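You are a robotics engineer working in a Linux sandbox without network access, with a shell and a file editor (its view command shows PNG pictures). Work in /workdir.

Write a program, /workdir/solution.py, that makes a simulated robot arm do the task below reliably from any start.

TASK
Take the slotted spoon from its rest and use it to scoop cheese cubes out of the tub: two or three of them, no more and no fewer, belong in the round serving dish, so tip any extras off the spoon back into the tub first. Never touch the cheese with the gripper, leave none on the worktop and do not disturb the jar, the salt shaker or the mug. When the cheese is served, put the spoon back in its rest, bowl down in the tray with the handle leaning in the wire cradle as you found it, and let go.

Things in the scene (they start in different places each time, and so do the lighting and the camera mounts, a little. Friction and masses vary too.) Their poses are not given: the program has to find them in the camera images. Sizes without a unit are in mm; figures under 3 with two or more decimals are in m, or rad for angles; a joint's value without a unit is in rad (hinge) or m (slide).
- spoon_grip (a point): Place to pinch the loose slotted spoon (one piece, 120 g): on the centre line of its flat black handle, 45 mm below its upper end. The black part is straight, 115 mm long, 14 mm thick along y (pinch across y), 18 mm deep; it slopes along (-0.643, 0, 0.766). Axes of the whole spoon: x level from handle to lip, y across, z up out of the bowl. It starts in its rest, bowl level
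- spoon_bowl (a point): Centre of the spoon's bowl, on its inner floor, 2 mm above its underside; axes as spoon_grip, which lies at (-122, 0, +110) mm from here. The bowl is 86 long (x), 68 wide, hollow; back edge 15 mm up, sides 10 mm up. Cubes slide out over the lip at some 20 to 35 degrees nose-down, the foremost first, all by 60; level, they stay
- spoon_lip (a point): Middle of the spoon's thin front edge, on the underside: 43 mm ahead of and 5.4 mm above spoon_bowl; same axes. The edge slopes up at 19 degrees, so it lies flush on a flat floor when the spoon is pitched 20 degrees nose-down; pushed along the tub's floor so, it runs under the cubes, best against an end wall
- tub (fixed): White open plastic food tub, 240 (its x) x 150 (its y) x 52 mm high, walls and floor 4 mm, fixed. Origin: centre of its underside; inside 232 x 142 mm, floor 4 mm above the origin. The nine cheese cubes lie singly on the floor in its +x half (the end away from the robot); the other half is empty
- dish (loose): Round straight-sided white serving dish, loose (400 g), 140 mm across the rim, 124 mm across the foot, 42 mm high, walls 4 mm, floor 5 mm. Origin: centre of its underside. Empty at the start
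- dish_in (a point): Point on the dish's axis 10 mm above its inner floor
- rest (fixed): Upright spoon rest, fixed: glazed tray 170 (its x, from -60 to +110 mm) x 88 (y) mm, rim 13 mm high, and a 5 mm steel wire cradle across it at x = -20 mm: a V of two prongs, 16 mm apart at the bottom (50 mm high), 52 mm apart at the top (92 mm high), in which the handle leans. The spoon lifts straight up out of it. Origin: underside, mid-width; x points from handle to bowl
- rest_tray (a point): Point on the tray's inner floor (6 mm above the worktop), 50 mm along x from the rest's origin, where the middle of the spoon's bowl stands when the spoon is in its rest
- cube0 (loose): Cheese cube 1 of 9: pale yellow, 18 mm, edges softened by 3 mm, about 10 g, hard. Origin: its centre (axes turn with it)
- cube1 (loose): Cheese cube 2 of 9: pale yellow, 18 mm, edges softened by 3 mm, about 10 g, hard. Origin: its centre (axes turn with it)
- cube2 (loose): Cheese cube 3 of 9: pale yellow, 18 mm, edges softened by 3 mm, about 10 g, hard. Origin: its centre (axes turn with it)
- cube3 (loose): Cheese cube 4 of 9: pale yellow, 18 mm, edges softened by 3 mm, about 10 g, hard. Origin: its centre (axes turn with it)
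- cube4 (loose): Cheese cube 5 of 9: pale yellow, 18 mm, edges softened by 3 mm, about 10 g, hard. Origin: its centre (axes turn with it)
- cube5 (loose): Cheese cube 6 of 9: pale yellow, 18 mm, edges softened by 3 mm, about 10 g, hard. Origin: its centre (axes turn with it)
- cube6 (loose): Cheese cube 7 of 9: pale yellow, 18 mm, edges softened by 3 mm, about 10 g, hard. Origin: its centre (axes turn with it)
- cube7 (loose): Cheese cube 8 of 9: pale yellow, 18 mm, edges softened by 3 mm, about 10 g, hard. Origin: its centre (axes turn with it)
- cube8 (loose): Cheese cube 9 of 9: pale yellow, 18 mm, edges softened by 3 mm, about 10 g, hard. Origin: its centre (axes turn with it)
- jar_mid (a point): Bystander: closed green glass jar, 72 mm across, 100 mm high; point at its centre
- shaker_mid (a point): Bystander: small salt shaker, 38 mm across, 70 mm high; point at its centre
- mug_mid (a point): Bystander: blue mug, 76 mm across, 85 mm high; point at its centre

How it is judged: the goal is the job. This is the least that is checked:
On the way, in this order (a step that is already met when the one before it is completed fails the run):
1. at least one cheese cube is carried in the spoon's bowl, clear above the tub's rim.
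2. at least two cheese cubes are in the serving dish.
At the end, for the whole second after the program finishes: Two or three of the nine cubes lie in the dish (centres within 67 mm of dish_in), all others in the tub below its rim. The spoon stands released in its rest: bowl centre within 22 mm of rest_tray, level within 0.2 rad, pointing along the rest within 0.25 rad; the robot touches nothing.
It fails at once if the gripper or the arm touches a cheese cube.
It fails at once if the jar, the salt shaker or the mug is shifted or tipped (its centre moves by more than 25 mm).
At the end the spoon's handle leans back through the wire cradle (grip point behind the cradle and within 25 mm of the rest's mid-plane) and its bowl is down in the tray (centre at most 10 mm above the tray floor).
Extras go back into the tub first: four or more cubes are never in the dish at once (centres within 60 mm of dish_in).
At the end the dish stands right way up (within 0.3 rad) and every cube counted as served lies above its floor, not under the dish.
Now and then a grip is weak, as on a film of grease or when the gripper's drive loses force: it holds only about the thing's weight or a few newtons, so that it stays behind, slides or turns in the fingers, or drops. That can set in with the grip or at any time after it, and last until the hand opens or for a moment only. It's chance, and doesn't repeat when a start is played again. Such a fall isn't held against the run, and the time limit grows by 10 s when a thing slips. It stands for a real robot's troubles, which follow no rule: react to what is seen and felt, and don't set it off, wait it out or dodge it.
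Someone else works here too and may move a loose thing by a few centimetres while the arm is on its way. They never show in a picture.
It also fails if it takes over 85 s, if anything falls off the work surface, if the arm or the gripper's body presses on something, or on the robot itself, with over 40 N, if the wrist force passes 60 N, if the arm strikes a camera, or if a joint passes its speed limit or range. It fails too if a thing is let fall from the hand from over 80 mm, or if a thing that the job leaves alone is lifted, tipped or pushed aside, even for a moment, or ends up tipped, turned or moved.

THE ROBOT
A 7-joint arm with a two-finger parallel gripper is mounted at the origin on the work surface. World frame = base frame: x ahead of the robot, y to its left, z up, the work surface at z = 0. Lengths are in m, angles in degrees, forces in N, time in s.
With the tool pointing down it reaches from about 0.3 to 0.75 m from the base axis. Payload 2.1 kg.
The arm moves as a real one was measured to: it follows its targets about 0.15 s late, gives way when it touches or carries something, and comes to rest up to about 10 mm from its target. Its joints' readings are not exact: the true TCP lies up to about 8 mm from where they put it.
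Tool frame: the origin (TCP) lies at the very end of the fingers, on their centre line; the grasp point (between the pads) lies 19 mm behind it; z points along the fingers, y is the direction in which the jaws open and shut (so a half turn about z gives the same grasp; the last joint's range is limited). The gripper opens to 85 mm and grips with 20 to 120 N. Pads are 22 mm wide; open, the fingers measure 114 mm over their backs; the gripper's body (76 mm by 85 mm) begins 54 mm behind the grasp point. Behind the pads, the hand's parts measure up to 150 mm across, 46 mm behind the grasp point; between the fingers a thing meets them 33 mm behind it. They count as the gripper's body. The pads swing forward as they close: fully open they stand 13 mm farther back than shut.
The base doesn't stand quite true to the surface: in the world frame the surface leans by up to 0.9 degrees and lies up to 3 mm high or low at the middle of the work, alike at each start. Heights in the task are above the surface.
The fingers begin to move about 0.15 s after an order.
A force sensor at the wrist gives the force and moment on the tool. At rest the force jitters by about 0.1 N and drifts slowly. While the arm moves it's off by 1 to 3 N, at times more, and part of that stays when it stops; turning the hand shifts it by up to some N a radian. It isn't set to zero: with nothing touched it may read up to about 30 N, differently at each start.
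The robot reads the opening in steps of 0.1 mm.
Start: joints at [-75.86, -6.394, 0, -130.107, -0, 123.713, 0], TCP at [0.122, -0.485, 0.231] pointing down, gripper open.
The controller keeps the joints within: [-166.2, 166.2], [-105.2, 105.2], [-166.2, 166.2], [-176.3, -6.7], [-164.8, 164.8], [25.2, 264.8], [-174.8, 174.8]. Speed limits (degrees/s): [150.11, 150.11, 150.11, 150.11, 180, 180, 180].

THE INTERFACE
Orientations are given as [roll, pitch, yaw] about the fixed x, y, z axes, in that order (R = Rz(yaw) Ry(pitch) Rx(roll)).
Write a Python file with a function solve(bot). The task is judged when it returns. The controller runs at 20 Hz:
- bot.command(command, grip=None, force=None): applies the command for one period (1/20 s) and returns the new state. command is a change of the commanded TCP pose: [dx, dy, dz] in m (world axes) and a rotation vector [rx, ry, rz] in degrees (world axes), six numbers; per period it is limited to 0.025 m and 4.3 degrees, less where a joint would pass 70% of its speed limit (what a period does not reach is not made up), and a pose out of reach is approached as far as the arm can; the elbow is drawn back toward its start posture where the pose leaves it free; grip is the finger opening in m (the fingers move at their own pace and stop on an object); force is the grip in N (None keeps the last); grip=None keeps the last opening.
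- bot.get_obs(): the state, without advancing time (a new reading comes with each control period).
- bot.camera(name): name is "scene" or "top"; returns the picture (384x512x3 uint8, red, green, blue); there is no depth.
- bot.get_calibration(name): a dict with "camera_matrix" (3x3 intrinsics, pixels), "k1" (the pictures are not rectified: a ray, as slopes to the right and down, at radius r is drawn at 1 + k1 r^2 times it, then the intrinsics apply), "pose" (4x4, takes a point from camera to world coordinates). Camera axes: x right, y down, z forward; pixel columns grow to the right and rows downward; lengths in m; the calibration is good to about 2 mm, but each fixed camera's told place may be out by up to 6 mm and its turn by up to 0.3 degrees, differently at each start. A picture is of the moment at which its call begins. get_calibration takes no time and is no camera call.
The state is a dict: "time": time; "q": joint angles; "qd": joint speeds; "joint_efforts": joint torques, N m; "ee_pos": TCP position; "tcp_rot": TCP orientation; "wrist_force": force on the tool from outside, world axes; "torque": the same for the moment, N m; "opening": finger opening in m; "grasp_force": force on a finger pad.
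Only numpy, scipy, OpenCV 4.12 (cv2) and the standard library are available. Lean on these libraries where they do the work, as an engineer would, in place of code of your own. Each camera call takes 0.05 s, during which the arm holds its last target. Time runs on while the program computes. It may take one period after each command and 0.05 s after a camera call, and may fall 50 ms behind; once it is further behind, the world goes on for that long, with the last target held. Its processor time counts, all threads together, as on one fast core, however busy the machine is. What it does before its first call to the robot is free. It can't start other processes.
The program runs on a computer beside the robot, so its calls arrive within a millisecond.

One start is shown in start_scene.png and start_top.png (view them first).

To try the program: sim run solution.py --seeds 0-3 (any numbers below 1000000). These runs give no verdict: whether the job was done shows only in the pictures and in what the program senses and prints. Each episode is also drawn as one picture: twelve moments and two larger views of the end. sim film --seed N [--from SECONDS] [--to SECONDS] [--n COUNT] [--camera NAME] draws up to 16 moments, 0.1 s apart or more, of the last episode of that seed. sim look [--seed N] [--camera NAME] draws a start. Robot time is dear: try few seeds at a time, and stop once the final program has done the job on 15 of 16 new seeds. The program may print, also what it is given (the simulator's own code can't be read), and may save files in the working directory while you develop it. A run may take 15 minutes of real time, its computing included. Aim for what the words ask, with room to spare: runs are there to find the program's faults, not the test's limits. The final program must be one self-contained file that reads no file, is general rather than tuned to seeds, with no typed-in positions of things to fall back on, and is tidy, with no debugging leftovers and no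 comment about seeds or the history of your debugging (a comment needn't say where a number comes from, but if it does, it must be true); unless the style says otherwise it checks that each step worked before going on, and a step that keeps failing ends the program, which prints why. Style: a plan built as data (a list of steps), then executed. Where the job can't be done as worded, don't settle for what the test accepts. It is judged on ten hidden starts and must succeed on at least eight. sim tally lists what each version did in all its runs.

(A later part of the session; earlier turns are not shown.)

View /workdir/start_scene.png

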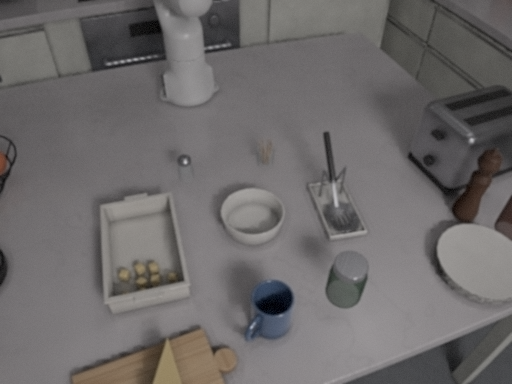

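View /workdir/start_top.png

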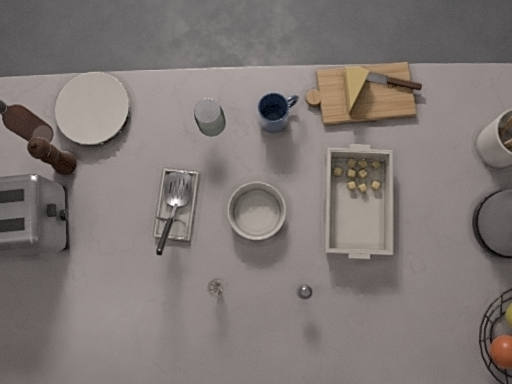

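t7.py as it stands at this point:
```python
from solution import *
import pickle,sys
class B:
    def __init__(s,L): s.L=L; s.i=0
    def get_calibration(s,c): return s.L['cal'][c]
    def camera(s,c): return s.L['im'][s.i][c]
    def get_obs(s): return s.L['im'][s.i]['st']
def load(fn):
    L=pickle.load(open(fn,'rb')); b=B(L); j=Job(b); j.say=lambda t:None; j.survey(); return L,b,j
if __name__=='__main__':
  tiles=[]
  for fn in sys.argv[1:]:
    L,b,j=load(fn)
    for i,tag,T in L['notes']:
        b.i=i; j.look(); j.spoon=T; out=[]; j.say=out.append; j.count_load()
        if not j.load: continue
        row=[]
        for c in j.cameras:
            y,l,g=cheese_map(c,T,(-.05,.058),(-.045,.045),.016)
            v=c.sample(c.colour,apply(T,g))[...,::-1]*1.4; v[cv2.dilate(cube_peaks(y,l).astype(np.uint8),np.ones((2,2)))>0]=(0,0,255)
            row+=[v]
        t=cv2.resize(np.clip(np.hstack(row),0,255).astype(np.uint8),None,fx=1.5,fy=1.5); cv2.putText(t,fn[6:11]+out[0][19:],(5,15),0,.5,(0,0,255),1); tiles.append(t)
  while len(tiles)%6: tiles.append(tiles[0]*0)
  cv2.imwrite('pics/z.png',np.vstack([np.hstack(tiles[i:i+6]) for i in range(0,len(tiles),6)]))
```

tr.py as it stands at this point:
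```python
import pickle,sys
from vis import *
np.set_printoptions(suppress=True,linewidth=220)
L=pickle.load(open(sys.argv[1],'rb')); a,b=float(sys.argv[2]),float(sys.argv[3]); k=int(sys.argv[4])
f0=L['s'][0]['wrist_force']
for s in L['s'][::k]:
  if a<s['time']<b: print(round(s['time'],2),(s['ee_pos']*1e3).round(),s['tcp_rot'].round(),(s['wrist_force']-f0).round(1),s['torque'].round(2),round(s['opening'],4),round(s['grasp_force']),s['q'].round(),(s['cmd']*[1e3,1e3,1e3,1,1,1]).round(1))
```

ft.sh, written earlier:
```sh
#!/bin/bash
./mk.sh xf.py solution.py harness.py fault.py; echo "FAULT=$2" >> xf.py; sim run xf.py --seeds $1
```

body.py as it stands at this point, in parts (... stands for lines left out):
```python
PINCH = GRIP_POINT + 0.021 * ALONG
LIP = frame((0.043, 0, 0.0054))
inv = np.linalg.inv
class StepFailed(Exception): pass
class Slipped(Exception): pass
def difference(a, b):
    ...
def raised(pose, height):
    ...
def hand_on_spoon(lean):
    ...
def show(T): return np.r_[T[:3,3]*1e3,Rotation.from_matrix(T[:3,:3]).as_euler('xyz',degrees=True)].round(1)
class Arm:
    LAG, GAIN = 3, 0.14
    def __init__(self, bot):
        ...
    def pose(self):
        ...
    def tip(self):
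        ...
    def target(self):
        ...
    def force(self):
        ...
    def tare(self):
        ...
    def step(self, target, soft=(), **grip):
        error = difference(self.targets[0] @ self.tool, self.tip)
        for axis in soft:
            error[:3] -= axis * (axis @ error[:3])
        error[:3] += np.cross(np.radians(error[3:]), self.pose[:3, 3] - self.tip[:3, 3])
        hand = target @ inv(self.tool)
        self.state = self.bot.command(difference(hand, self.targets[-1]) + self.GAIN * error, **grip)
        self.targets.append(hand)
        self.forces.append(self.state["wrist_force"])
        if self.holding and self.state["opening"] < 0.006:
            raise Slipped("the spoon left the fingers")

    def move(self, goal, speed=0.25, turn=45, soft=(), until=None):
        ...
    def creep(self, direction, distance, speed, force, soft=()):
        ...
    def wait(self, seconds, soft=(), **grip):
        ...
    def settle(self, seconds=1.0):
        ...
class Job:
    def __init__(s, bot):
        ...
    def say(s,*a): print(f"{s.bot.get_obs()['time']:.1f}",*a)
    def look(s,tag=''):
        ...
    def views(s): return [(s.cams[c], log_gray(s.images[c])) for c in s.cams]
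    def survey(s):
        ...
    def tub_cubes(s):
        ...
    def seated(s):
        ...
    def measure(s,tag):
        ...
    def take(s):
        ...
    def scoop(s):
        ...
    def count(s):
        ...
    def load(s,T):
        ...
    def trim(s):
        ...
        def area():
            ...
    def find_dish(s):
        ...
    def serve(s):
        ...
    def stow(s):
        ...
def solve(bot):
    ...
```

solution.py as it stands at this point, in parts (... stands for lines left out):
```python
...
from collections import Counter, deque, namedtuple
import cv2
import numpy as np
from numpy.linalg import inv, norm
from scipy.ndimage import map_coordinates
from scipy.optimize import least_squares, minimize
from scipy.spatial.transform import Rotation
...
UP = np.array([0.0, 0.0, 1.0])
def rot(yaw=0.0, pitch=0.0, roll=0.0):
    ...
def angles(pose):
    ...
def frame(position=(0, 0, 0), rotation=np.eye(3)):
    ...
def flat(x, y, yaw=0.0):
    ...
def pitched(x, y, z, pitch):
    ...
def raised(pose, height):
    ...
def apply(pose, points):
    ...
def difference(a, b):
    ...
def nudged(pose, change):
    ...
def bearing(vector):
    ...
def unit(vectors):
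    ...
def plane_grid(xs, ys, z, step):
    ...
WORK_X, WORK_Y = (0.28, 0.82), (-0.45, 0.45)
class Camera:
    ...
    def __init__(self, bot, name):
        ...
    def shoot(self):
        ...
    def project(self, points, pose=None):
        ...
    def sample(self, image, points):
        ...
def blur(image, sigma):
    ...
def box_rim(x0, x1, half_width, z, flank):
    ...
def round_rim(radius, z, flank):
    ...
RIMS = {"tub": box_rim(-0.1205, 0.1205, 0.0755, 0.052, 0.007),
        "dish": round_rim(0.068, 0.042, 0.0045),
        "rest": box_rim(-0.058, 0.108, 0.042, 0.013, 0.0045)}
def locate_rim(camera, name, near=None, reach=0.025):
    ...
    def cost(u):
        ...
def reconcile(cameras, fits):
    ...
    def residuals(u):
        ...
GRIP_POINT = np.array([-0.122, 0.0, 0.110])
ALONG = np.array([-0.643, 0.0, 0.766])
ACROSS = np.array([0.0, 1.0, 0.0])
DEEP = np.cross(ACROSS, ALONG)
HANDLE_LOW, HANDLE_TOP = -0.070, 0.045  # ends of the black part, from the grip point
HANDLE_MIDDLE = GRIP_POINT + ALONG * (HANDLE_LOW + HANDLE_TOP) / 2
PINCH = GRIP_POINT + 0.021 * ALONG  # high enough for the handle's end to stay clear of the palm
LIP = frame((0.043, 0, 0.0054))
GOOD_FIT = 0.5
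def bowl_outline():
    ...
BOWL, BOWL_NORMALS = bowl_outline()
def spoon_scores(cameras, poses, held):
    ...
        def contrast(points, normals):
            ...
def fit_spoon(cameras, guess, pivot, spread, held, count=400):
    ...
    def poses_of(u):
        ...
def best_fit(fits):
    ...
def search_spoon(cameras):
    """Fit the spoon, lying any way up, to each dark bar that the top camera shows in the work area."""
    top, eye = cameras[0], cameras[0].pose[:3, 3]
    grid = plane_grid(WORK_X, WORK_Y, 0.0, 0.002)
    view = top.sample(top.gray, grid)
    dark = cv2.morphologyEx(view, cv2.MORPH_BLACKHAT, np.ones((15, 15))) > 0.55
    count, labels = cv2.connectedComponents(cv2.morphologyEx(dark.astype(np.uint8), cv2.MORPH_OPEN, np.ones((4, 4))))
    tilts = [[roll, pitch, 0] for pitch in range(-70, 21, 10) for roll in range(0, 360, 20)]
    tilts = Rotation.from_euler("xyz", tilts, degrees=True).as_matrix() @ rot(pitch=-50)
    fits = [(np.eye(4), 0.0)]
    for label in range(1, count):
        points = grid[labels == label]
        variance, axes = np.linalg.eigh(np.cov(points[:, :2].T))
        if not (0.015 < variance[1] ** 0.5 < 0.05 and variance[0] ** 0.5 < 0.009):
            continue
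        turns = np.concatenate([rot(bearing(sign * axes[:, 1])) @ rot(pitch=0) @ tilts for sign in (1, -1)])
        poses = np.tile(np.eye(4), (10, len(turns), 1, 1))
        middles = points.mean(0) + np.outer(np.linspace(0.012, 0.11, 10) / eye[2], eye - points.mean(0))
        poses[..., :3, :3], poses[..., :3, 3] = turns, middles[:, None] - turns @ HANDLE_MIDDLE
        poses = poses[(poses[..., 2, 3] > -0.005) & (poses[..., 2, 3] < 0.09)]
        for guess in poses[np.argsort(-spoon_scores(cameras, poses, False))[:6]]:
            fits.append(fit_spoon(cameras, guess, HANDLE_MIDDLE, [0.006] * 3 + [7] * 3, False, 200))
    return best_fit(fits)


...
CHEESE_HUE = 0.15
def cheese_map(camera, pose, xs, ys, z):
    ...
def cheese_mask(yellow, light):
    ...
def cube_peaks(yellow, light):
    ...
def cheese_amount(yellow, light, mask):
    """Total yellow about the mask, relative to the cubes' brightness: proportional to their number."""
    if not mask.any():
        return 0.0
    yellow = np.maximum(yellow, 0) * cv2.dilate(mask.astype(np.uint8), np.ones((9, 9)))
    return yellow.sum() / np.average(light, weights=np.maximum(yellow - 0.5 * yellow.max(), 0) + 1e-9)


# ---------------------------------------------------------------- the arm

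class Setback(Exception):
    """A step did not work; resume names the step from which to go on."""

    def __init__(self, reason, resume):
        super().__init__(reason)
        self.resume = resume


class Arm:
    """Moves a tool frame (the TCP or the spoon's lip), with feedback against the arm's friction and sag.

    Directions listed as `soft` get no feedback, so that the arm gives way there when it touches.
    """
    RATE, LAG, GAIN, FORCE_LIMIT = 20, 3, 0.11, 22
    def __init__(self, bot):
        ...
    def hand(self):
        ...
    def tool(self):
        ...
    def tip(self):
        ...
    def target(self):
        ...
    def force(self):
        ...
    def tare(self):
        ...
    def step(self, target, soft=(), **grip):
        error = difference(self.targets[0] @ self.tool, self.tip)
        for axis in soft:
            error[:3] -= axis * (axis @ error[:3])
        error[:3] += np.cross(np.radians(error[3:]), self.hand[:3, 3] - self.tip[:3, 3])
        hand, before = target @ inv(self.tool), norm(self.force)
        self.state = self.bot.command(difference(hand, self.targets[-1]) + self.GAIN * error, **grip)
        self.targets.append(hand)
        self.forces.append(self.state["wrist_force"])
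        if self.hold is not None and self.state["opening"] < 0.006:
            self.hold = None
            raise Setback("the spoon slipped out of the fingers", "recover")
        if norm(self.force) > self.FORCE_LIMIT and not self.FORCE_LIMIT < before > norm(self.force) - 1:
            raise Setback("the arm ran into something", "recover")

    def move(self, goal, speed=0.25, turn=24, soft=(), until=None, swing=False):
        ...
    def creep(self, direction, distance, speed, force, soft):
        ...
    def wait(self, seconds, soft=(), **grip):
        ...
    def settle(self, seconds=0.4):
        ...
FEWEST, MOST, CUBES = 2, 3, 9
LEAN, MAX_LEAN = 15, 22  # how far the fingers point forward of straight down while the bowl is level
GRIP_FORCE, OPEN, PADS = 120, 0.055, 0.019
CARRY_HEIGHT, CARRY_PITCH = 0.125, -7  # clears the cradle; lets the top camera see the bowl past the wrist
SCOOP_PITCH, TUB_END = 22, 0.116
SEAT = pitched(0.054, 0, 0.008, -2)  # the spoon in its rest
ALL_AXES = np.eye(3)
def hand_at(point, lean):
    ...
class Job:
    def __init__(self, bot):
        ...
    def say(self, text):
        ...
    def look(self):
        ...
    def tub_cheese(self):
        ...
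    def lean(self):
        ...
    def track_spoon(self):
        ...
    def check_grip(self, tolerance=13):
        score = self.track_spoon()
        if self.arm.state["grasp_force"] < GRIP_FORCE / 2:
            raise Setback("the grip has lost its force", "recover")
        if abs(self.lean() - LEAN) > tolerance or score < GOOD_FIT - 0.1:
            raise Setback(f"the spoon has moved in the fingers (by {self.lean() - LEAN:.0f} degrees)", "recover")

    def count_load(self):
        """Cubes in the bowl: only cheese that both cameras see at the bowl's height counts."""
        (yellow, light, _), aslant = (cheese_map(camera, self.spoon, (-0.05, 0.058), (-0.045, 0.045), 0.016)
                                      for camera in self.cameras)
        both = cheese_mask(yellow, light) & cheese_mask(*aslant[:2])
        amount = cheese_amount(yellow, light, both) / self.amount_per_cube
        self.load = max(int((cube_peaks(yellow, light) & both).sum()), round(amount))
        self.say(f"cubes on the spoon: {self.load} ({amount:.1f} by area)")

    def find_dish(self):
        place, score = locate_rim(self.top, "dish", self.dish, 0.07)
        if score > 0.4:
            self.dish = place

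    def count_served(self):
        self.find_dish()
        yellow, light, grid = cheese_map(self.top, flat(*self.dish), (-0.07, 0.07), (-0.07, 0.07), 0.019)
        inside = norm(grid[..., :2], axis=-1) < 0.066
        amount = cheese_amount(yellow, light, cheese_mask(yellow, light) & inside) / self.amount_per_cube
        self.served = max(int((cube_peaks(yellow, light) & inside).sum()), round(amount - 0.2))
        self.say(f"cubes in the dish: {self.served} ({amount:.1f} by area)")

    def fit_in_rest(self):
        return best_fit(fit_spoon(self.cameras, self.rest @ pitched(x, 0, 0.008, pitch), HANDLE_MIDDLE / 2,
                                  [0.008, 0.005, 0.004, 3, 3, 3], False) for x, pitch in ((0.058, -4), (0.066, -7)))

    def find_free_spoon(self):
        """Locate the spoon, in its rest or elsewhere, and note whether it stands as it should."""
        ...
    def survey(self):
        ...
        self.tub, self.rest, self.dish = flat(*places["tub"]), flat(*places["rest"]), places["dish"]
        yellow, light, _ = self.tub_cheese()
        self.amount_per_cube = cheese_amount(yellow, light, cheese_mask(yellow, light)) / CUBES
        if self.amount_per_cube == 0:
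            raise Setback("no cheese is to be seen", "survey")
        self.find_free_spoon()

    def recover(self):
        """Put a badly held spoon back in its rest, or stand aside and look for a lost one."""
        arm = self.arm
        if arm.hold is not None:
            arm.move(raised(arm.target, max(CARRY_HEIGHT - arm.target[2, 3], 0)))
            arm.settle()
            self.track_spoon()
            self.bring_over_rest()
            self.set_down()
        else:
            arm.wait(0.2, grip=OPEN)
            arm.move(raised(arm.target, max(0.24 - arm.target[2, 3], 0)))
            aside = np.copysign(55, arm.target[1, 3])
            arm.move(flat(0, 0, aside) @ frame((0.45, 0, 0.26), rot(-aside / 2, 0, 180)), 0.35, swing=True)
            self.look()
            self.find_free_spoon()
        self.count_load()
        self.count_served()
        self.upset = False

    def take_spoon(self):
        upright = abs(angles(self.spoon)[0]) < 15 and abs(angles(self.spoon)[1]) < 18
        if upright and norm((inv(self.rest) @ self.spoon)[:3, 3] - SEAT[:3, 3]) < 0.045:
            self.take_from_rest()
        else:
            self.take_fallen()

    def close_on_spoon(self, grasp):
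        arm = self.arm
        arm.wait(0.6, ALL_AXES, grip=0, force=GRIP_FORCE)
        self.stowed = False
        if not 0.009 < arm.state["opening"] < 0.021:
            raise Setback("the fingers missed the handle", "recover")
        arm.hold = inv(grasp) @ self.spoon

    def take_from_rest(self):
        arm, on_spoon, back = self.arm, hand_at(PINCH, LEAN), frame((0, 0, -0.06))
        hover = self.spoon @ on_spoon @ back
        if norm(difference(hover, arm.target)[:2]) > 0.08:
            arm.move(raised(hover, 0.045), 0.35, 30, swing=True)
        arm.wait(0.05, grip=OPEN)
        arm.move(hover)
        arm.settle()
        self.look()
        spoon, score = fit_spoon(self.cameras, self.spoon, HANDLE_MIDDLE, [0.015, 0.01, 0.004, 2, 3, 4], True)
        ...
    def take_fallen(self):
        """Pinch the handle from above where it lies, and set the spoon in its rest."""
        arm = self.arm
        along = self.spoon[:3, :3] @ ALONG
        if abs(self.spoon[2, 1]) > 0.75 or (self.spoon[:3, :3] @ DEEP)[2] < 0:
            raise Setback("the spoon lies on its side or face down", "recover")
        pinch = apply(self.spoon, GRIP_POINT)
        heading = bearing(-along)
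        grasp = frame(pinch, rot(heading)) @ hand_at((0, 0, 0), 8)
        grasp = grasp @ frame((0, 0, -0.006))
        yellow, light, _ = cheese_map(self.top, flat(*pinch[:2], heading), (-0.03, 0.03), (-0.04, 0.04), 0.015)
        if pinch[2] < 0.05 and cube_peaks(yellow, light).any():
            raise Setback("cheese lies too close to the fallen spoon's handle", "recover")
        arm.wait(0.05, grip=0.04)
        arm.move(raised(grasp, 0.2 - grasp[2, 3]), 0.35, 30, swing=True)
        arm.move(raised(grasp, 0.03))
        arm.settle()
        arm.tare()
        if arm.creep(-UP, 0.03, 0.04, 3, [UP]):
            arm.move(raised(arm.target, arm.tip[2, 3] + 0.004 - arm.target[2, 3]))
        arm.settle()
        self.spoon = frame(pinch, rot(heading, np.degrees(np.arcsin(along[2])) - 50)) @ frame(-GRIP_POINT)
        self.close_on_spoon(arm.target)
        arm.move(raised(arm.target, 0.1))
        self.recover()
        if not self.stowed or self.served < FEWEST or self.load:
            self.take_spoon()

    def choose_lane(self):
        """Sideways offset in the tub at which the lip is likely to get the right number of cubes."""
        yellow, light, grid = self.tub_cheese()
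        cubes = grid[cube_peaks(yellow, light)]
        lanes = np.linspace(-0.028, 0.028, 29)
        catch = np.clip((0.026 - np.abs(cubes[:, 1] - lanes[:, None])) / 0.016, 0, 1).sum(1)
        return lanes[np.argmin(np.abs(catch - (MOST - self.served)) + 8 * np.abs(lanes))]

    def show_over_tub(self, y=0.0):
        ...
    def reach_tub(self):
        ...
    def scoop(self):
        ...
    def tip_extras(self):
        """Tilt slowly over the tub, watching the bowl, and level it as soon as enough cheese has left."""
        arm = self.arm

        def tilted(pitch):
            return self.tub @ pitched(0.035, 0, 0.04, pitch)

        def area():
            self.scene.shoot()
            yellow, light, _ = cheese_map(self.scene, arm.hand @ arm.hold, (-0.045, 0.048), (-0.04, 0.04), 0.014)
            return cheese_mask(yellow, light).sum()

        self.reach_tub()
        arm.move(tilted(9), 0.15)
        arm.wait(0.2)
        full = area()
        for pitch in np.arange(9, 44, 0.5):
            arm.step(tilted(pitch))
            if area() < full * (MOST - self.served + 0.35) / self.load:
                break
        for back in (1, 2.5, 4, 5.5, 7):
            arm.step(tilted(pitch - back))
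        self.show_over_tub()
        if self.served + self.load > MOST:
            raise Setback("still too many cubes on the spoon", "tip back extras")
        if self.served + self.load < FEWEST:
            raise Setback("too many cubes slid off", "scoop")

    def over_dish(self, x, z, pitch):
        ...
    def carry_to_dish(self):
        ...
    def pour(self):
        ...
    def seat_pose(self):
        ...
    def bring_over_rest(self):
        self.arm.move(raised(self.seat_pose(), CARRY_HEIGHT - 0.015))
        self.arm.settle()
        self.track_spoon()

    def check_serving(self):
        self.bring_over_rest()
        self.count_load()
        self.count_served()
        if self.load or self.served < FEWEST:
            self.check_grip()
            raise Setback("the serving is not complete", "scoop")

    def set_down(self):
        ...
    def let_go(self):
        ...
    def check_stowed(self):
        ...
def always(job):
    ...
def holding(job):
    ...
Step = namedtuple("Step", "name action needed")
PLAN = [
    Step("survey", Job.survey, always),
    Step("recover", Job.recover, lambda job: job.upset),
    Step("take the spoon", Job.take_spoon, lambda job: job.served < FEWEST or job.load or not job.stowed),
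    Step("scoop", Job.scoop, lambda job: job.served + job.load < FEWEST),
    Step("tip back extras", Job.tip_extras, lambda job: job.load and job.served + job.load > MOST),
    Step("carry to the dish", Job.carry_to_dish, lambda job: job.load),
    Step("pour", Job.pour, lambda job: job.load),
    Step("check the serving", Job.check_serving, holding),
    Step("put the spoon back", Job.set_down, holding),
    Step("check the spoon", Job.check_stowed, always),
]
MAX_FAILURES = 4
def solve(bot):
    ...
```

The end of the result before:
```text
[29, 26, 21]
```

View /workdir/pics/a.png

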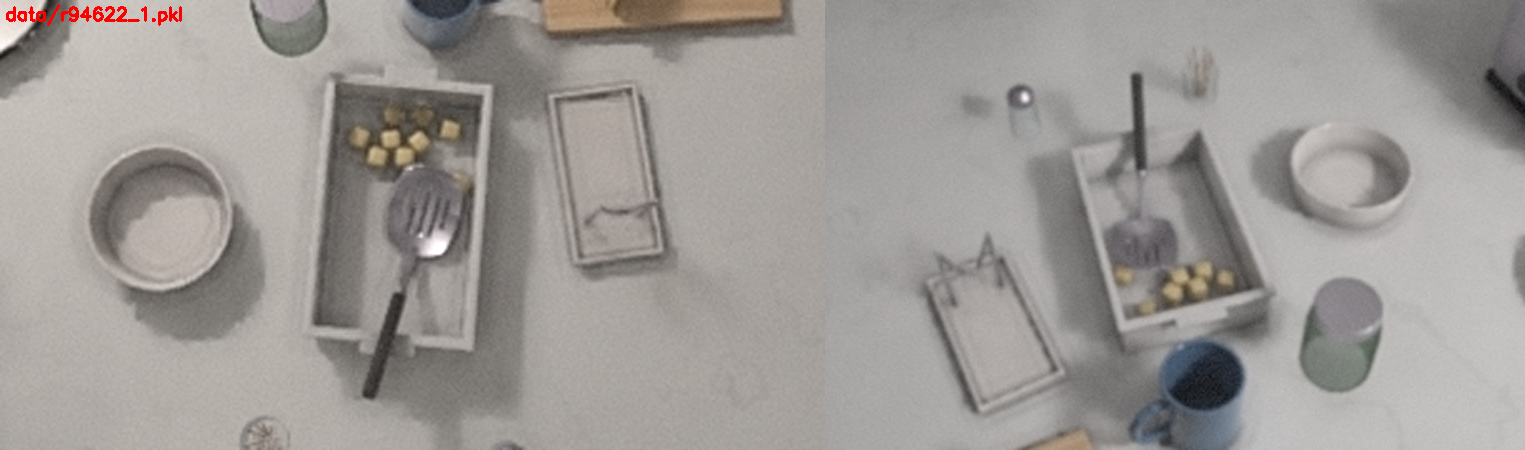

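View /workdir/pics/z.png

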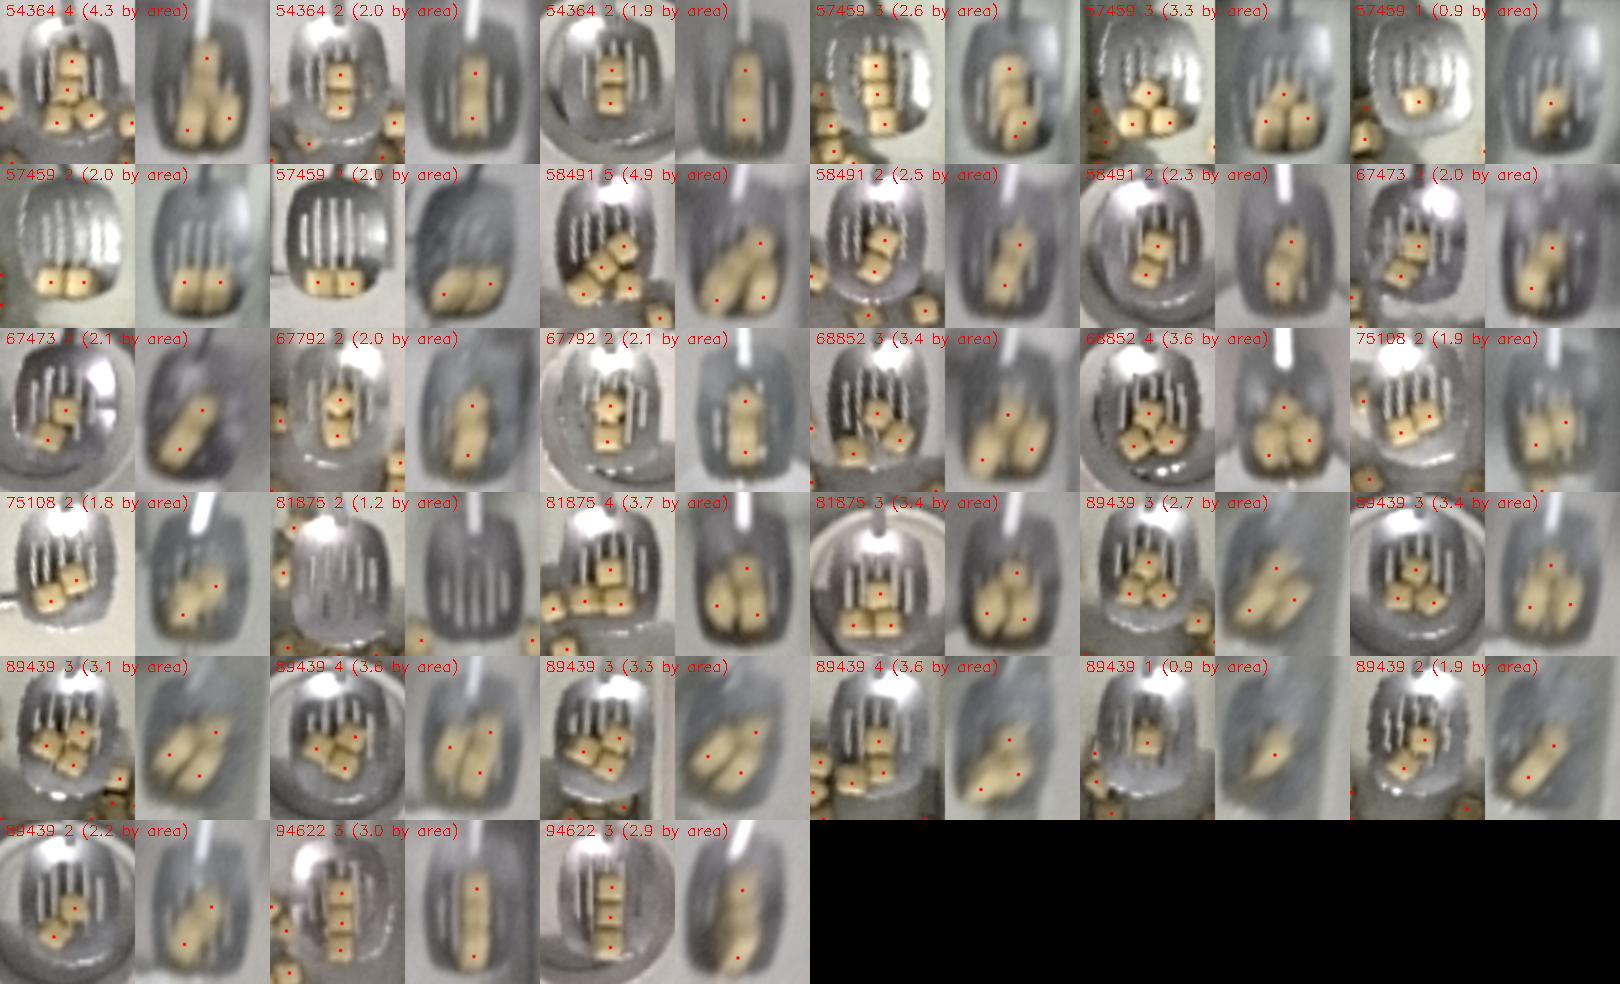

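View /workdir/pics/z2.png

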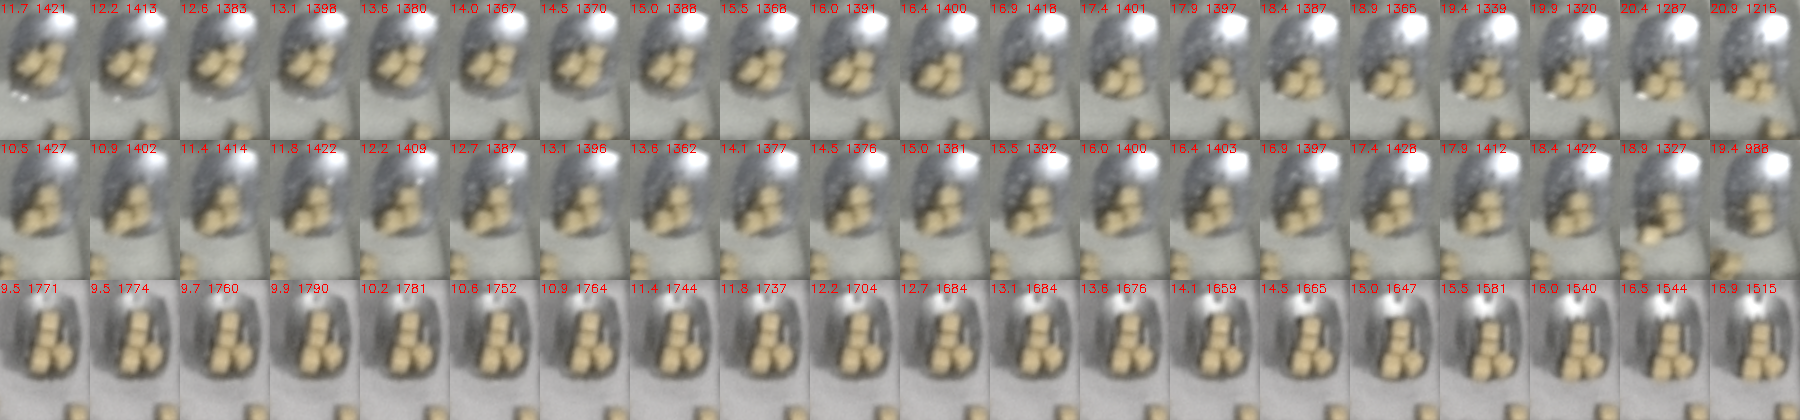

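```bash
cd /workdir; python3 - <<'E'
s=open('solution.py').read()
s=s.replace("for pitch in range(-70, 21, 10)","for pitch in range(-20, 71, 10)").replace(" @ rot(pitch=0) @ tilts"," @ tilts")
a=s.index("        (yellow, light, _), aslant"); b=s.index("    def find_dish")
s=s[:a]+'''        (yellow, light, grid), aslant = (cheese_map(camera, self.spoon, (-0.05, 0.058), (-0.045, 0.045), 0.016)
                                         for camera in self.cameras)
        bowl = norm(grid[..., :2] / [0.052, 0.039], 3, axis=-1) < 1
        self.load = self.count(yellow, light, bowl & cheese_mask(*aslant[:2]), "on the spoon")

'''+s[b:]
a=s.index("        inside = norm(grid"); b=s.index("    def fit_in_rest")
s=s[:a]+'''        self.served = self.count(yellow, light, norm(grid[..., :2], axis=-1) < 0.066, "in the dish")

'''+s[b:]
s=s.replace("    def count_load(self):",'''    def count(self, yellow, light, region, where):
        """Count cubes by their peaks; the rougher amount of yellow guards against peaks that have merged."""
        amount = cheese_amount(yellow, light, cheese_mask(yellow, light) & region) / self.amount_per_cube
        cubes = max(int((cube_peaks(yellow, light) & region).sum()), round(amount / 1.15))
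        self.say(f"cubes {where}: {cubes} ({amount:.1f} by colour)")
        return cubes

    def count_load(self):''')
s=s.replace("np.arange(9, 44, 0.5)","np.arange(10, 44, 0.35)").replace("tilted(9)","tilted(10)").replace("(1, 2.5, 4, 5.5, 7)","(1.5, 3.5, 5.5, 7.5, 9.5, 11, 12)")
open('solution.py','w').write(s)
E
python3 - <<'E'
import sys,time; sys.path.insert(0,'/workdir')
from t7 import *
L,b,j=load('data/r94622_1.pkl'); b.i=-1; j.look(); t=time.time(); T,sc=search_spoon(j.cameras); print(T[:3,3],angles(T),sc,time.time()-t)
E
./ft.sh 6 "('scoop',1.3,.024,.5)"; ./ft.sh 9 "('check the serving',1.0,.0142,99)"
```

```text
[0. 0. 0.] [0. 0. 0.] 0.0 0.010595321655273438
seed 6: ran (17.34 s, 0.99 s of it while the program computed)
  peaks (forces smoothed over 0.04 s; joint_speed as a share of its limit): {'wrist_N': 4.36, 'joint_speed': 0.28}
  printed:
    log 94622
      0.0 s  survey
      0.0 s  spoon at [63. -4. 11.] mm, [-1. -7. -1.] degrees from the rest (fit 0.67)
      0.0 s  take the spoon
            track [-7.  3.  4.] [ 0.1 -1.3  0.1] score 0.72 lean 14 q [   8. -136.   28.  160.]
      8.3 s  cubes on the spoon: 0 (0.0 by colour)
      8.3 s  scoop
            track [ 36. -10.  54.] [  0.1 -21.9  -0. ] score 0.34 lean -8 q [  20. -152.    8.  151.]
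     10.4 s  'scoop' failed: the grip has lost its force
     10.4 s  recover
     10.8 s  'recover' failed: the spoon slipped out of the fingers
     10.8 s  recover
     13.8 s  spoon at [63.  6.  5.] mm, [-0. -7. -0.] degrees from the rest (fit 0.24)
     13.8 s  'recover' failed: the spoon is not to be seen
     13.8 s  recover
     14.8 s  spoon at [64.  7.  6.] mm, [ 1. -7. -1.] degrees from the rest (fit 0.24)
     14.8 s  'recover' failed: the spoon is not to be seen
     14.8 s  recover
     15.8 s  spoon at [64.  7.  6.] mm, [ 1. -7. -1.] degrees from the rest (fit 0.24)
     15.8 s  'recover' failed: the spoon is not to be seen
     15.8 s  giving up: 'recover' failed 4 times
seed 6 drawn, picture: /workdir/pics/film_24_6.png
1 run
seed 9: ran (48.96 s, 2.11 s of it while the program computed)
  peaks (forces smoothed over 0.04 s; joint_speed as a share of its limit): {'wrist_N': 39.07, 'joint_speed': 0.34}
  printed:
    log 67792
      0.0 s  survey
      0.0 s  spoon at [60.  5.  3.] mm, [ 3. -4. -1.] degrees from the rest (fit 0.74)
      0.0 s  take the spoon
            track [-4. -1.  6.] [ 0.  -1.2 -0. ] score 0.66 lean 14 q [   4. -135.  -25.  158.]
      9.4 s  cubes on the spoon: 0 (0.0 by colour)
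      9.4 s  scoop
            track [2. 6. 1.] [ 0.3 -0.8  0.3] score 0.74 lean 13 q [ -20. -159.   -7.  151.]
            creep True [558. -11.   6.] [-0.6  0.1  2.9]
            creep True [675.   7.   8.] [-4.6 -0.9  7.5]
            track [-1. -0. -1.] [ 0.1  0.  -0.2] score 0.73 lean 13 q [  -3. -163.   11.  163.]
     20.5 s  cubes on the spoon: 2 (2.0 by colour)
     20.5 s  carry to the dish
            track [-1.  1. -4.] [0.  0.8 0.2] score 0.78 lean 14 q [ -15. -150.   10.  153.]
     23.2 s  cubes on the spoon: 2 (2.2 by colour)
     23.2 s  pour
     29.1 s  check the serving
            track [-114.   -4.  -39.] [ 0.  33.1  0.1] score 0.31 lean 47 q [  16. -127.  -16.  140.]
     32.6 s  cubes on the spoon: 0 (0.0 by colour)
     32.6 s  cubes in the dish: 2 (2.1 by colour)
     32.6 s  put the spoon back
            creep False [698. 200.   1.] [ 0.3 -0.1  0.3]
     40.7 s  spoon at [  27. -222.   13.] mm, [-20. -24.  28.] degrees from the rest (fit 0.60)
     40.7 s  check the spoon
     40.7 s  'check the spoon' failed: the spoon does not stand right in its rest
     40.7 s  take the spoon
            creep False [442. -18.  57.] [-0.2 -0.1 -0.1]
     47.3 s  'take the spoon' failed: the arm ran into something
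     47.3 s  recover
     47.4 s  'recover' failed: the arm ran into something
     47.4 s  recover
     47.5 s  'recover' failed: the arm ran into something
     47.5 s  recover
     47.6 s  'recover' failed: the arm ran into something
     47.6 s  recover
     47.7 s  'recover' failed: the arm ran into something
     47.7 s  giving up: 'recover' failed 4 times
seed 9 drawn, picture: /workdir/pics/film_25_9.png
1 run
```

```bash
cd /workdir; python3 tr.py data/r67792_1.pkl 29.8 33 3; python3 tr.py data/r67792_1.pkl 45.5 48 2; sim film --seed 9 --from 30 --to 47.7 --n 16; python3 - <<'E'
import sys,time; sys.path.insert(0,'/workdir')
from t7 import *
L,b,j=load('data/r94622_1.pkl'); b.i=-1; j.look(); top=j.top
grid = plane_grid(WORK_X, WORK_Y, 0.0, 0.002)
view = top.sample(top.gray, grid)
bh=cv2.morphologyEx(view, cv2.MORPH_BLACKHAT, np.ones((15, 15)))
cv2.imwrite('pics/z.png',np.vstack([bh*200,(bh>.55)*255]).astype(np.uint8))
E
```

View /workdir/pics/z.png

View /workdir/pics/film_25_9.png

```text
29.92 [ 492. -151.  271.] [180.   4.  -0.] [-0.4  1.4 -0.7] [-0.07 -0.1   0.08] 0.0124 125 [ -17.   -4.    0. -120.   -1.  113.  -16.] [ 0.7  8.9 -0.9 -0.1 -0.5 -0.4]
30.07 [ 494. -124.  269.] [179.   2.  -1.] [-0.5  1.5 -0.4] [-0.05 -0.05  0.07] 0.0124 125 [ -15.   -5.    2. -123.   -1.  115.  -12.] [ 0.9  9.7 -1.2 -0.1 -0.5 -0.4]
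30.22 [496. -95. 265.] [179.   1.  -2.] [ 0.3  0.4 -0.8] [-0.04  0.    0.08] 0.0124 125 [ -14.   -7.    4. -125.   -1.  118.   -8.] [ 1.2 10.4 -1.3 -0.  -0.6 -0.3]
30.37 [499. -64. 261.] [179.  -1.  -3.] [ 0.9  0.3 -1. ] [-0.01 -0.05  0.08] 0.0142 0 [ -12.   -8.    5. -128.   -0.  121.   -4.] [ 1.4 10.9 -1.4 -0.  -0.6 -0.3]
30.52 [503. -31. 258.] [179.  -3.  -4.] [-1.4  0.8 -0.2] [-0.01 -0.01  0.08] 0.0142 0 [ -11.  -10.    7. -130.   -0.  124.    1.] [ 1.5 11.2 -1.6 -0.  -0.6 -0.3]
30.67 [507.   3. 254.] [179.  -5.  -5.] [ 0.4  1.  -0.9] [0.   0.05 0.07] 0.0142 0 [  -9.  -10.    9. -132.   -0.  127.    6.] [ 1.6 11.2 -1.6 -0.  -0.5 -0.3]
30.82 [510.  37. 249.] [179.  -7.  -6.] [0.8 0.5 0.7] [-0.    0.1   0.09] 0.0142 0 [  -7.  -10.   11. -133.   -0.  130.   11.] [ 1.7 10.9 -1.6 -0.  -0.5 -0.3]
30.97 [512.  72. 246.] [180.  -8.  -7.] [-0.6  0.7  0.2] [0.01 0.13 0.08] 0.0142 0 [  -5.  -10.   14. -134.   -0.  132.   16.] [ 1.9 10.3 -1.6 -0.1 -0.5 -0.2]
31.12 [514. 102. 244.] [-180.  -10.   -8.] [-0.2  0.7  1.2] [-0.    0.16  0.1 ] 0.0142 0 [  -3.  -10.   15. -134.   -1.  134.   21.] [ 2.2  9.5 -1.8 -0.1 -0.4 -0.2]
31.27 [518. 130. 238.] [180. -12.  -9.] [-0.9  1.1  0.2] [0.   0.23 0.08] 0.0142 0 [  -2.   -8.   17. -134.   -4.  137.   27.] [ 2.2  8.7 -1.7 -0.1 -0.4 -0.2]
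31.42 [523. 155. 231.] [180. -13.  -9.] [-1.7  0.8  0.2] [0.03 0.25 0.08] 0.0142 0 [   0.   -6.   18. -133.   -7.  138.   32.] [ 2.   7.7 -1.2 -0.1 -0.3 -0.1]
31.57 [530. 178. 227.] [179. -14. -10.] [ 0.2  1.5 -0.5] [0.05 0.26 0.09] 0.0142 0 [   2.   -4.   19. -132.  -10.  139.   38.] [ 1.4  6.2 -0.9 -0.  -0.2 -0.1]
31.72 [536. 197. 224.] [179. -15. -10.] [-0.3  1.3 -0.2] [0.05 0.26 0.09] 0.0142 0 [   3.   -2.   19. -130.  -12.  140.   42.] [ 0.8  4.4 -0.6 -0.  -0.2 -0.1]
31.87 [540. 212. 222.] [179. -15. -11.] [-0.7  1.1 -0.2] [0.06 0.28 0.09] 0.0142 0 [   5.   -0.   19. -128.  -14.  140.   45.] [ 0.3  2.3 -0.2  0.  -0.1 -0. ]
32.02 [542. 222. 221.] [179. -16. -11.] [-0.2  1.2 -0.1] [0.09 0.29 0.1 ] 0.0142 0 [   6.    1.   19. -127.  -15.  140.   47.] [-0.1  0.2  0.1  0.  -0.   0. ]
32.17 [543. 223. 220.] [179. -16. -11.] [-0.5  1.  -0.2] [0.05 0.29 0.08] 0.0142 0 [   7.    1.   19. -127.  -16.  140.   47.] [-0.2  0.1  0.1  0.  -0.   0. ]
32.32 [543. 222. 221.] [179. -16. -11.] [-0.5  0.8 -0.1] [0.02 0.29 0.08] 0.0142 0 [   8.    1.   18. -127.  -16.  140.   47.] [-0.3  0.2  0.1  0.  -0.   0.1]
32.47 [543. 223. 221.] [179. -16. -11.] [-0.4  1.   0.1] [0.03 0.29 0.09] 0.0142 0 [   9.    1.   17. -127.  -16.  140.   47.] [-0.3  0.2  0.1  0.  -0.   0.1]
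32.62 [543. 224. 221.] [179. -16. -11.] [-0.7  1.1 -0. ] [0.03 0.3  0.08] 0.0142 0 [  10.    1.   16. -127.  -16.  140.   47.] [-0.2  0.1  0.1  0.  -0.   0. ]
45.56 [450. -20.  72.] [180.  -8.   1.] [-0.6  1.  -0.1] [-0.03  0.15  0.08] 0.04 0 [  13.    0.  -16. -154.    2.  163.   -5.] [-0.5  0.1  0.3  0.   0.   0. ]
45.66 [450. -20.  72.] [180.  -8.   1.] [-0.6  1.1  0.1] [-0.03  0.12  0.07] 0.04 0 [  13.    0.  -15. -154.    2.  163.   -5.] [-0.5  0.1  0.3  0.   0.   0. ]
45.76 [450. -20.  72.] [180.  -8.   1.] [-0.6  1.  -0.1] [-0.04  0.13  0.08] 0.04 0 [  12.    0.  -15. -154.    2.  163.   -5.] [-0.5  0.1  0.3  0.   0.   0. ]
45.86 [451. -20.  72.] [180.  -8.   1.] [-0.6  1.   0.1] [-0.03  0.11  0.08] 0.04 0 [  12.    0.  -14. -154.    2.  163.   -5.] [-0.5  0.1 -2.   0.   0.   0. ]
45.96 [450. -20.  72.] [180.  -8.   1.] [-0.1  0.8  0.2] [-0.03  0.09  0.08] 0.04 0 [  11.    0.  -14. -154.    2.  163.   -5.] [-0.5  0.1 -2.   0.   0.   0. ]
46.06 [448. -19.  70.] [180.  -8.   1.] [-0.4  0.8 -0.1] [-0.04  0.1   0.08] 0.04 0 [  11.    0.  -13. -155.    2.  163.   -5.] [-0.4  0.1 -2.   0.   0.  -0. ]
46.16 [444. -18.  68.] [-180.   -8.    1.] [-0.7  1.1 -0. ] [-0.03  0.13  0.07] 0.04 0 [  11.    0.  -13. -155.    2.  163.   -6.] [-0. -0. -2. -0. -0. -0.]
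46.26 [442. -18.  66.] [-180.   -8.    1.] [-0.9  1.7  0.3] [-0.04  0.13  0.08] 0.04 0 [  10.    0.  -12. -155.    3.  163.   -6.] [ 0.3 -0.1 -2.  -0.  -0.  -0. ]
46.36 [442. -18.  63.] [-180.   -8.    1.] [-0.5  0.8  0.3] [-0.03  0.13  0.07] 0.04 0 [  10.    1.  -12. -155.    3.  164.   -6.] [ 0.4 -0.1 -2.  -0.  -0.  -0. ]
46.46 [442. -18.  59.] [-180.   -8.    1.] [-0.9  0.8 -0. ] [-0.05  0.11  0.07] 0.04 0 [   9.    2.  -11. -155.    4.  165.   -7.] [ 0.4 -0.1 -2.  -0.  -0.  -0. ]
46.56 [442. -18.  54.] [-180.   -8.    1.] [-0.4  1.4  0.2] [-0.04  0.13  0.08] 0.04 0 [   9.    3.  -11. -155.    5.  166.   -7.] [ 0.4 -0.1 -0.6 -0.  -0.  -0. ]
46.66 [442. -18.  54.] [-180.   -8.    1.] [-7.3  3.6 11.4] [1.14 1.34 0.33] 0.04 6 [   9.    3.  -10. -155.    5.  166.   -8.] [ 0.3 -0.1 -0.7 -0.   0.  -0. ]
46.76 [442. -18.  54.] [-180.   -8.    1.] [-6.6  1.5 11.3] [0.4  1.33 0.22] 0.04 6 [   8.    3.  -10. -155.    5.  166.   -8.] [ 0.4 -0.1 -0.9 -0.   0.  -0. ]
46.86 [442. -18.  54.] [-180.   -8.    1.] [-6.9  0.5 11.7] [0.11 1.41 0.2 ] 0.04 6 [   8.    3.  -10. -155.    5.  166.   -8.] [ 0.4 -0.1 -0.9 -0.   0.  -0. ]
46.96 [442. -18.  54.] [-180.   -8.    1.] [-7.9  0.8 13.6] [0.17 1.61 0.22] 0.04 7 [   7.    3.   -9. -155.    5.  166.   -8.] [ 0.3 -0.1 -0.9 -0.   0.  -0. ]
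47.06 [442. -18.  54.] [-180.   -8.    1.] [-9.1  0.8 15.8] [0.27 1.86 0.24] 0.04 9 [   7.    3.   -9. -155.    5.  166.   -8.] [ 0.3 -0.1 -0.9 -0.   0.  -0. ]
47.16 [442. -18.  53.] [-180.   -8.    1.] [-10.3   0.8  18.2] [0.3  2.11 0.27] 0.04 10 [   7.    3.   -9. -155.    5.  166.   -8.] [ 0.3 -0.1 -0.9 -0.   0.  -0. ]
47.26 [442. -18.  53.] [-180.   -8.    1.] [-11.5   0.7  20.3] [0.31 2.33 0.29] 0.04 11 [   7.    3.   -8. -155.    5.  166.   -8.] [ 0.  0.  0. -0.  0. -0.]
47.36 [443. -17.  54.] [-180.   -8.    1.] [-21.3  14.9  40.3] [4.99 3.56 1.13] 0.0346 24 [   6.    3.   -8. -155.    5.  166.   -8.] [ 0.3 -0.1 -0.9 -0.   0.  -0. ]
47.46 [445. -18.  56.] [-180.   -9.    1.] [-13.2  -2.5  28.5] [-0.97  2.63 -0.18] 0.0196 15 [   6.    3.   -8. -155.    5.  167.   -8.] [ 0.2 -0.4 -1.1 -0.   0.  -0. ]
47.56 [446. -18.  55.] [-180.   -9.    1.] [-9.6  1.9 24. ] [0.28 1.61 0.17] 0.0327 12 [   6.    3.   -8. -155.    5.  167.   -8.] [ 0.  -0.1 -1.1 -0.   0.1 -0. ]
47.66 [448. -18.  53.] [-180.   -9.    1.] [-7.6 -0.8 20.6] [-0.53  1.12  0.11] 0.0476 11 [   6.    3.   -8. -155.    5.  168.   -8.] [-0.1 -0.2 -1.  -0.   0.1 -0. ]
picture: /workdir/pics/part_1_9.png
```

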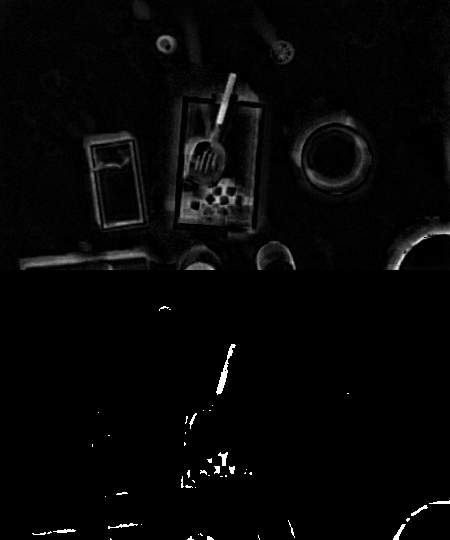

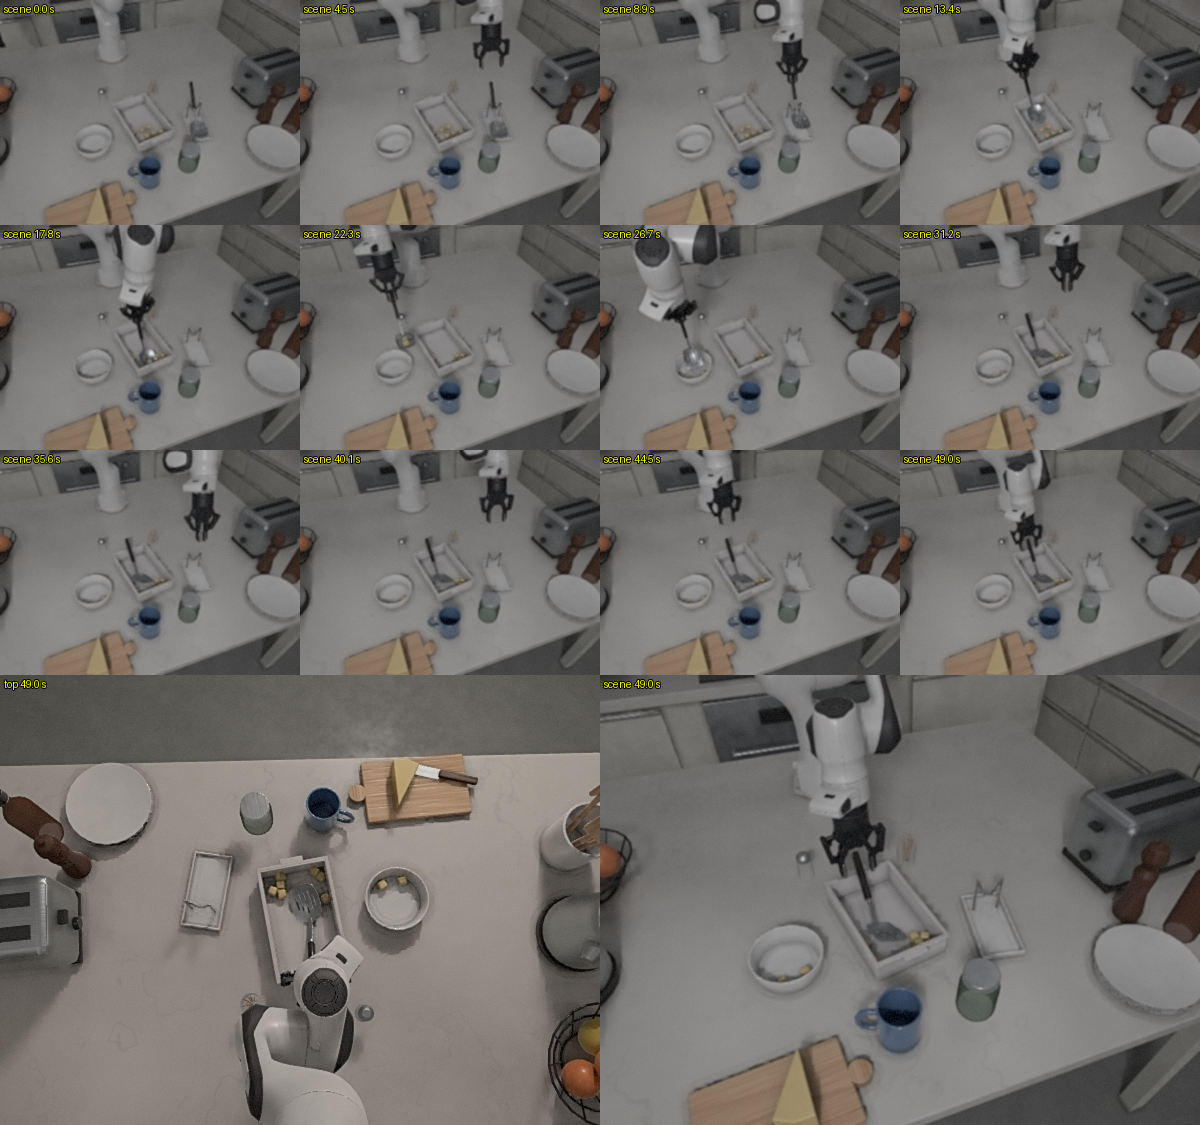

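```bash
cd /workdir; python3 - <<'E'
s=open('solution.py').read()
s=s.replace("np.ones((15, 15))) > 0.55","np.ones((15, 15))) > 0.45").replace("cv2.MORPH_OPEN, np.ones((4, 4))","cv2.MORPH_OPEN, np.ones((3, 3))")
s=s.replace("""        hand, before = target @ inv(self.tool), norm(self.force)
""","""        hand = target @ inv(self.tool)
""")
s=s.replace("""        if norm(self.force) > self.FORCE_LIMIT and not self.FORCE_LIMIT < before > norm(self.force) - 1:
            raise Setback("the arm ran into something", "recover")
""","""        if norm(self.force) > self.FORCE_LIMIT:
            self.back_off()
            raise Setback("the arm ran into something", "recover")

    def back_off(self):
        \"\"\"Yield to the force until it is gone, and take the pose reached as the new target.\"\"\"
        for _ in range(self.RATE):
            push = np.clip(self.force / 5000, -0.003, 0.003) if norm(self.force) > 6 else np.zeros(3)
            self.state = self.bot.command(np.r_[push, 0, 0, 0])
            self.forces.append(self.state["wrist_force"])
        self.targets.extend([self.hand] * len(self.targets))
""").replace("20, 3, 0.11, 22","20, 3, 0.11, 20")
a=s.index("        pinch = apply(self.spoon, GRIP_POINT)"); b=s.index("    def choose_lane")
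s=s[:a]+'''        pinch, heading = apply(self.spoon, GRIP_POINT), bearing(-along)
        grasp = frame(pinch, rot(heading)) @ hand_at((0, 0, 0), 8) @ frame((0, 0, -0.005))
        yellow, light, _ = cheese_map(self.top, flat(*pinch[:2], heading), (-0.03, 0.03), (-0.04, 0.04), 0.015)
        if pinch[2] < 0.05 and cube_peaks(yellow, light).any():
            raise Setback("cheese lies too close to the fallen spoon's handle", "recover")
        arm.wait(0.05, grip=0.045)
        arm.move(raised(grasp, 0.2 - grasp[2, 3]), 0.35, 30, swing=True)
        arm.move(raised(grasp, 0.035))
        arm.settle(0.8)
        arm.tare()
        arm.creep(-UP, 0.035, 0.04, 3, [])
        arm.wait(0.25, [UP])
        if arm.force[2] > 2.5:  # the fingertips stand on the worktop or on a rim
            arm.move(raised(arm.target, arm.tip[2, 3] + 0.005 - arm.target[2, 3]))
            arm.settle()
        self.spoon = frame(pinch, rot(heading, np.degrees(np.arcsin(along[2])) - 50)) @ frame(-GRIP_POINT)
        self.close_on_spoon(arm.hand)
        arm.move(raised(arm.target, 0.08))
        self.put_back()

'''+s[b:]
a=s.index("    def recover(self)"); b=s.index("    def close_on_spoon")
s=s[:a]+'''    def recover(self):
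        """Put a badly held spoon back in its rest, or stand aside and look for a lost one."""
        if self.arm.hold is not None:
            self.put_back()
        else:
            self.stand_aside()
            self.find_free_spoon()
            self.count_load()
            self.count_served()
        self.upset = False

    def stand_aside(self):
        arm = self.arm
        arm.wait(0.3, ALL_AXES, grip=0.035)
        arm.move(raised(arm.target, max(0.22 - arm.target[2, 3], 0)))
        side = np.copysign(55, arm.target[1, 3])
        arm.move(flat(0, 0, side) @ frame((0.45, 0, 0.24), rot(-side / 2, 0, 180)), 0.35, swing=True)
        self.look()

    def put_back(self):
        """Return the spoon to its rest, however it sits in the fingers."""
        arm = self.arm
        arm.wait(0.2, ALL_AXES)
        self.track_spoon()
        lowest = min(arm.target[2, 3], apply(self.spoon, BOWL)[:, 2].min())
        arm.move(raised(arm.target, max(CARRY_HEIGHT - 0.015 - lowest, 0)))
        self.bring_over_rest()
        self.set_down()
        self.count_load()
        self.count_served()

    def take_spoon(self):
        local = inv(self.rest) @ self.spoon
        if np.abs(angles(local)).max() < 20 and norm(local[:3, 3] - SEAT[:3, 3]) < 0.045:
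            self.take_from_rest()
        else:
            self.take_fallen()
            raise Setback("the fallen spoon had to go back in its rest first", "take the spoon")

'''+s[b:]
s=s.replace("""        self.arm.settle()
        self.track_spoon()

""","""        self.arm.settle()
        return self.track_spoon()

""").replace("""        self.bring_over_rest()
        self.count_load()
""","""        if self.bring_over_rest() < GOOD_FIT - 0.1:
            raise Setback("the spoon is not where the hand should have it", "recover")
        self.count_load()
""")
open('solution.py','w').write(s)
E
python3 - <<'E'
import sys,time; sys.path.insert(0,'/workdir')
from t7 import *
for f in('94622_1','94622_2'):
  L,b,j=load(f'data/r{f}.pkl'); b.i=-1; j.look(); t=time.time(); T,sc=search_spoon(j.cameras); print(T[:3,3],angles(T),sc,time.time()-t)
E
```

```text
[ 0.60236898 -0.04004303  0.0119384 ] [ -0.19299421 -16.29138652 -17.52959939] 0.6346541 0.7934720516204834
[ 0.608326   -0.02248822  0.00703377] [ 12.54100376 -14.12069647 -14.41602415] 0.6487312 0.8049118518829346
```

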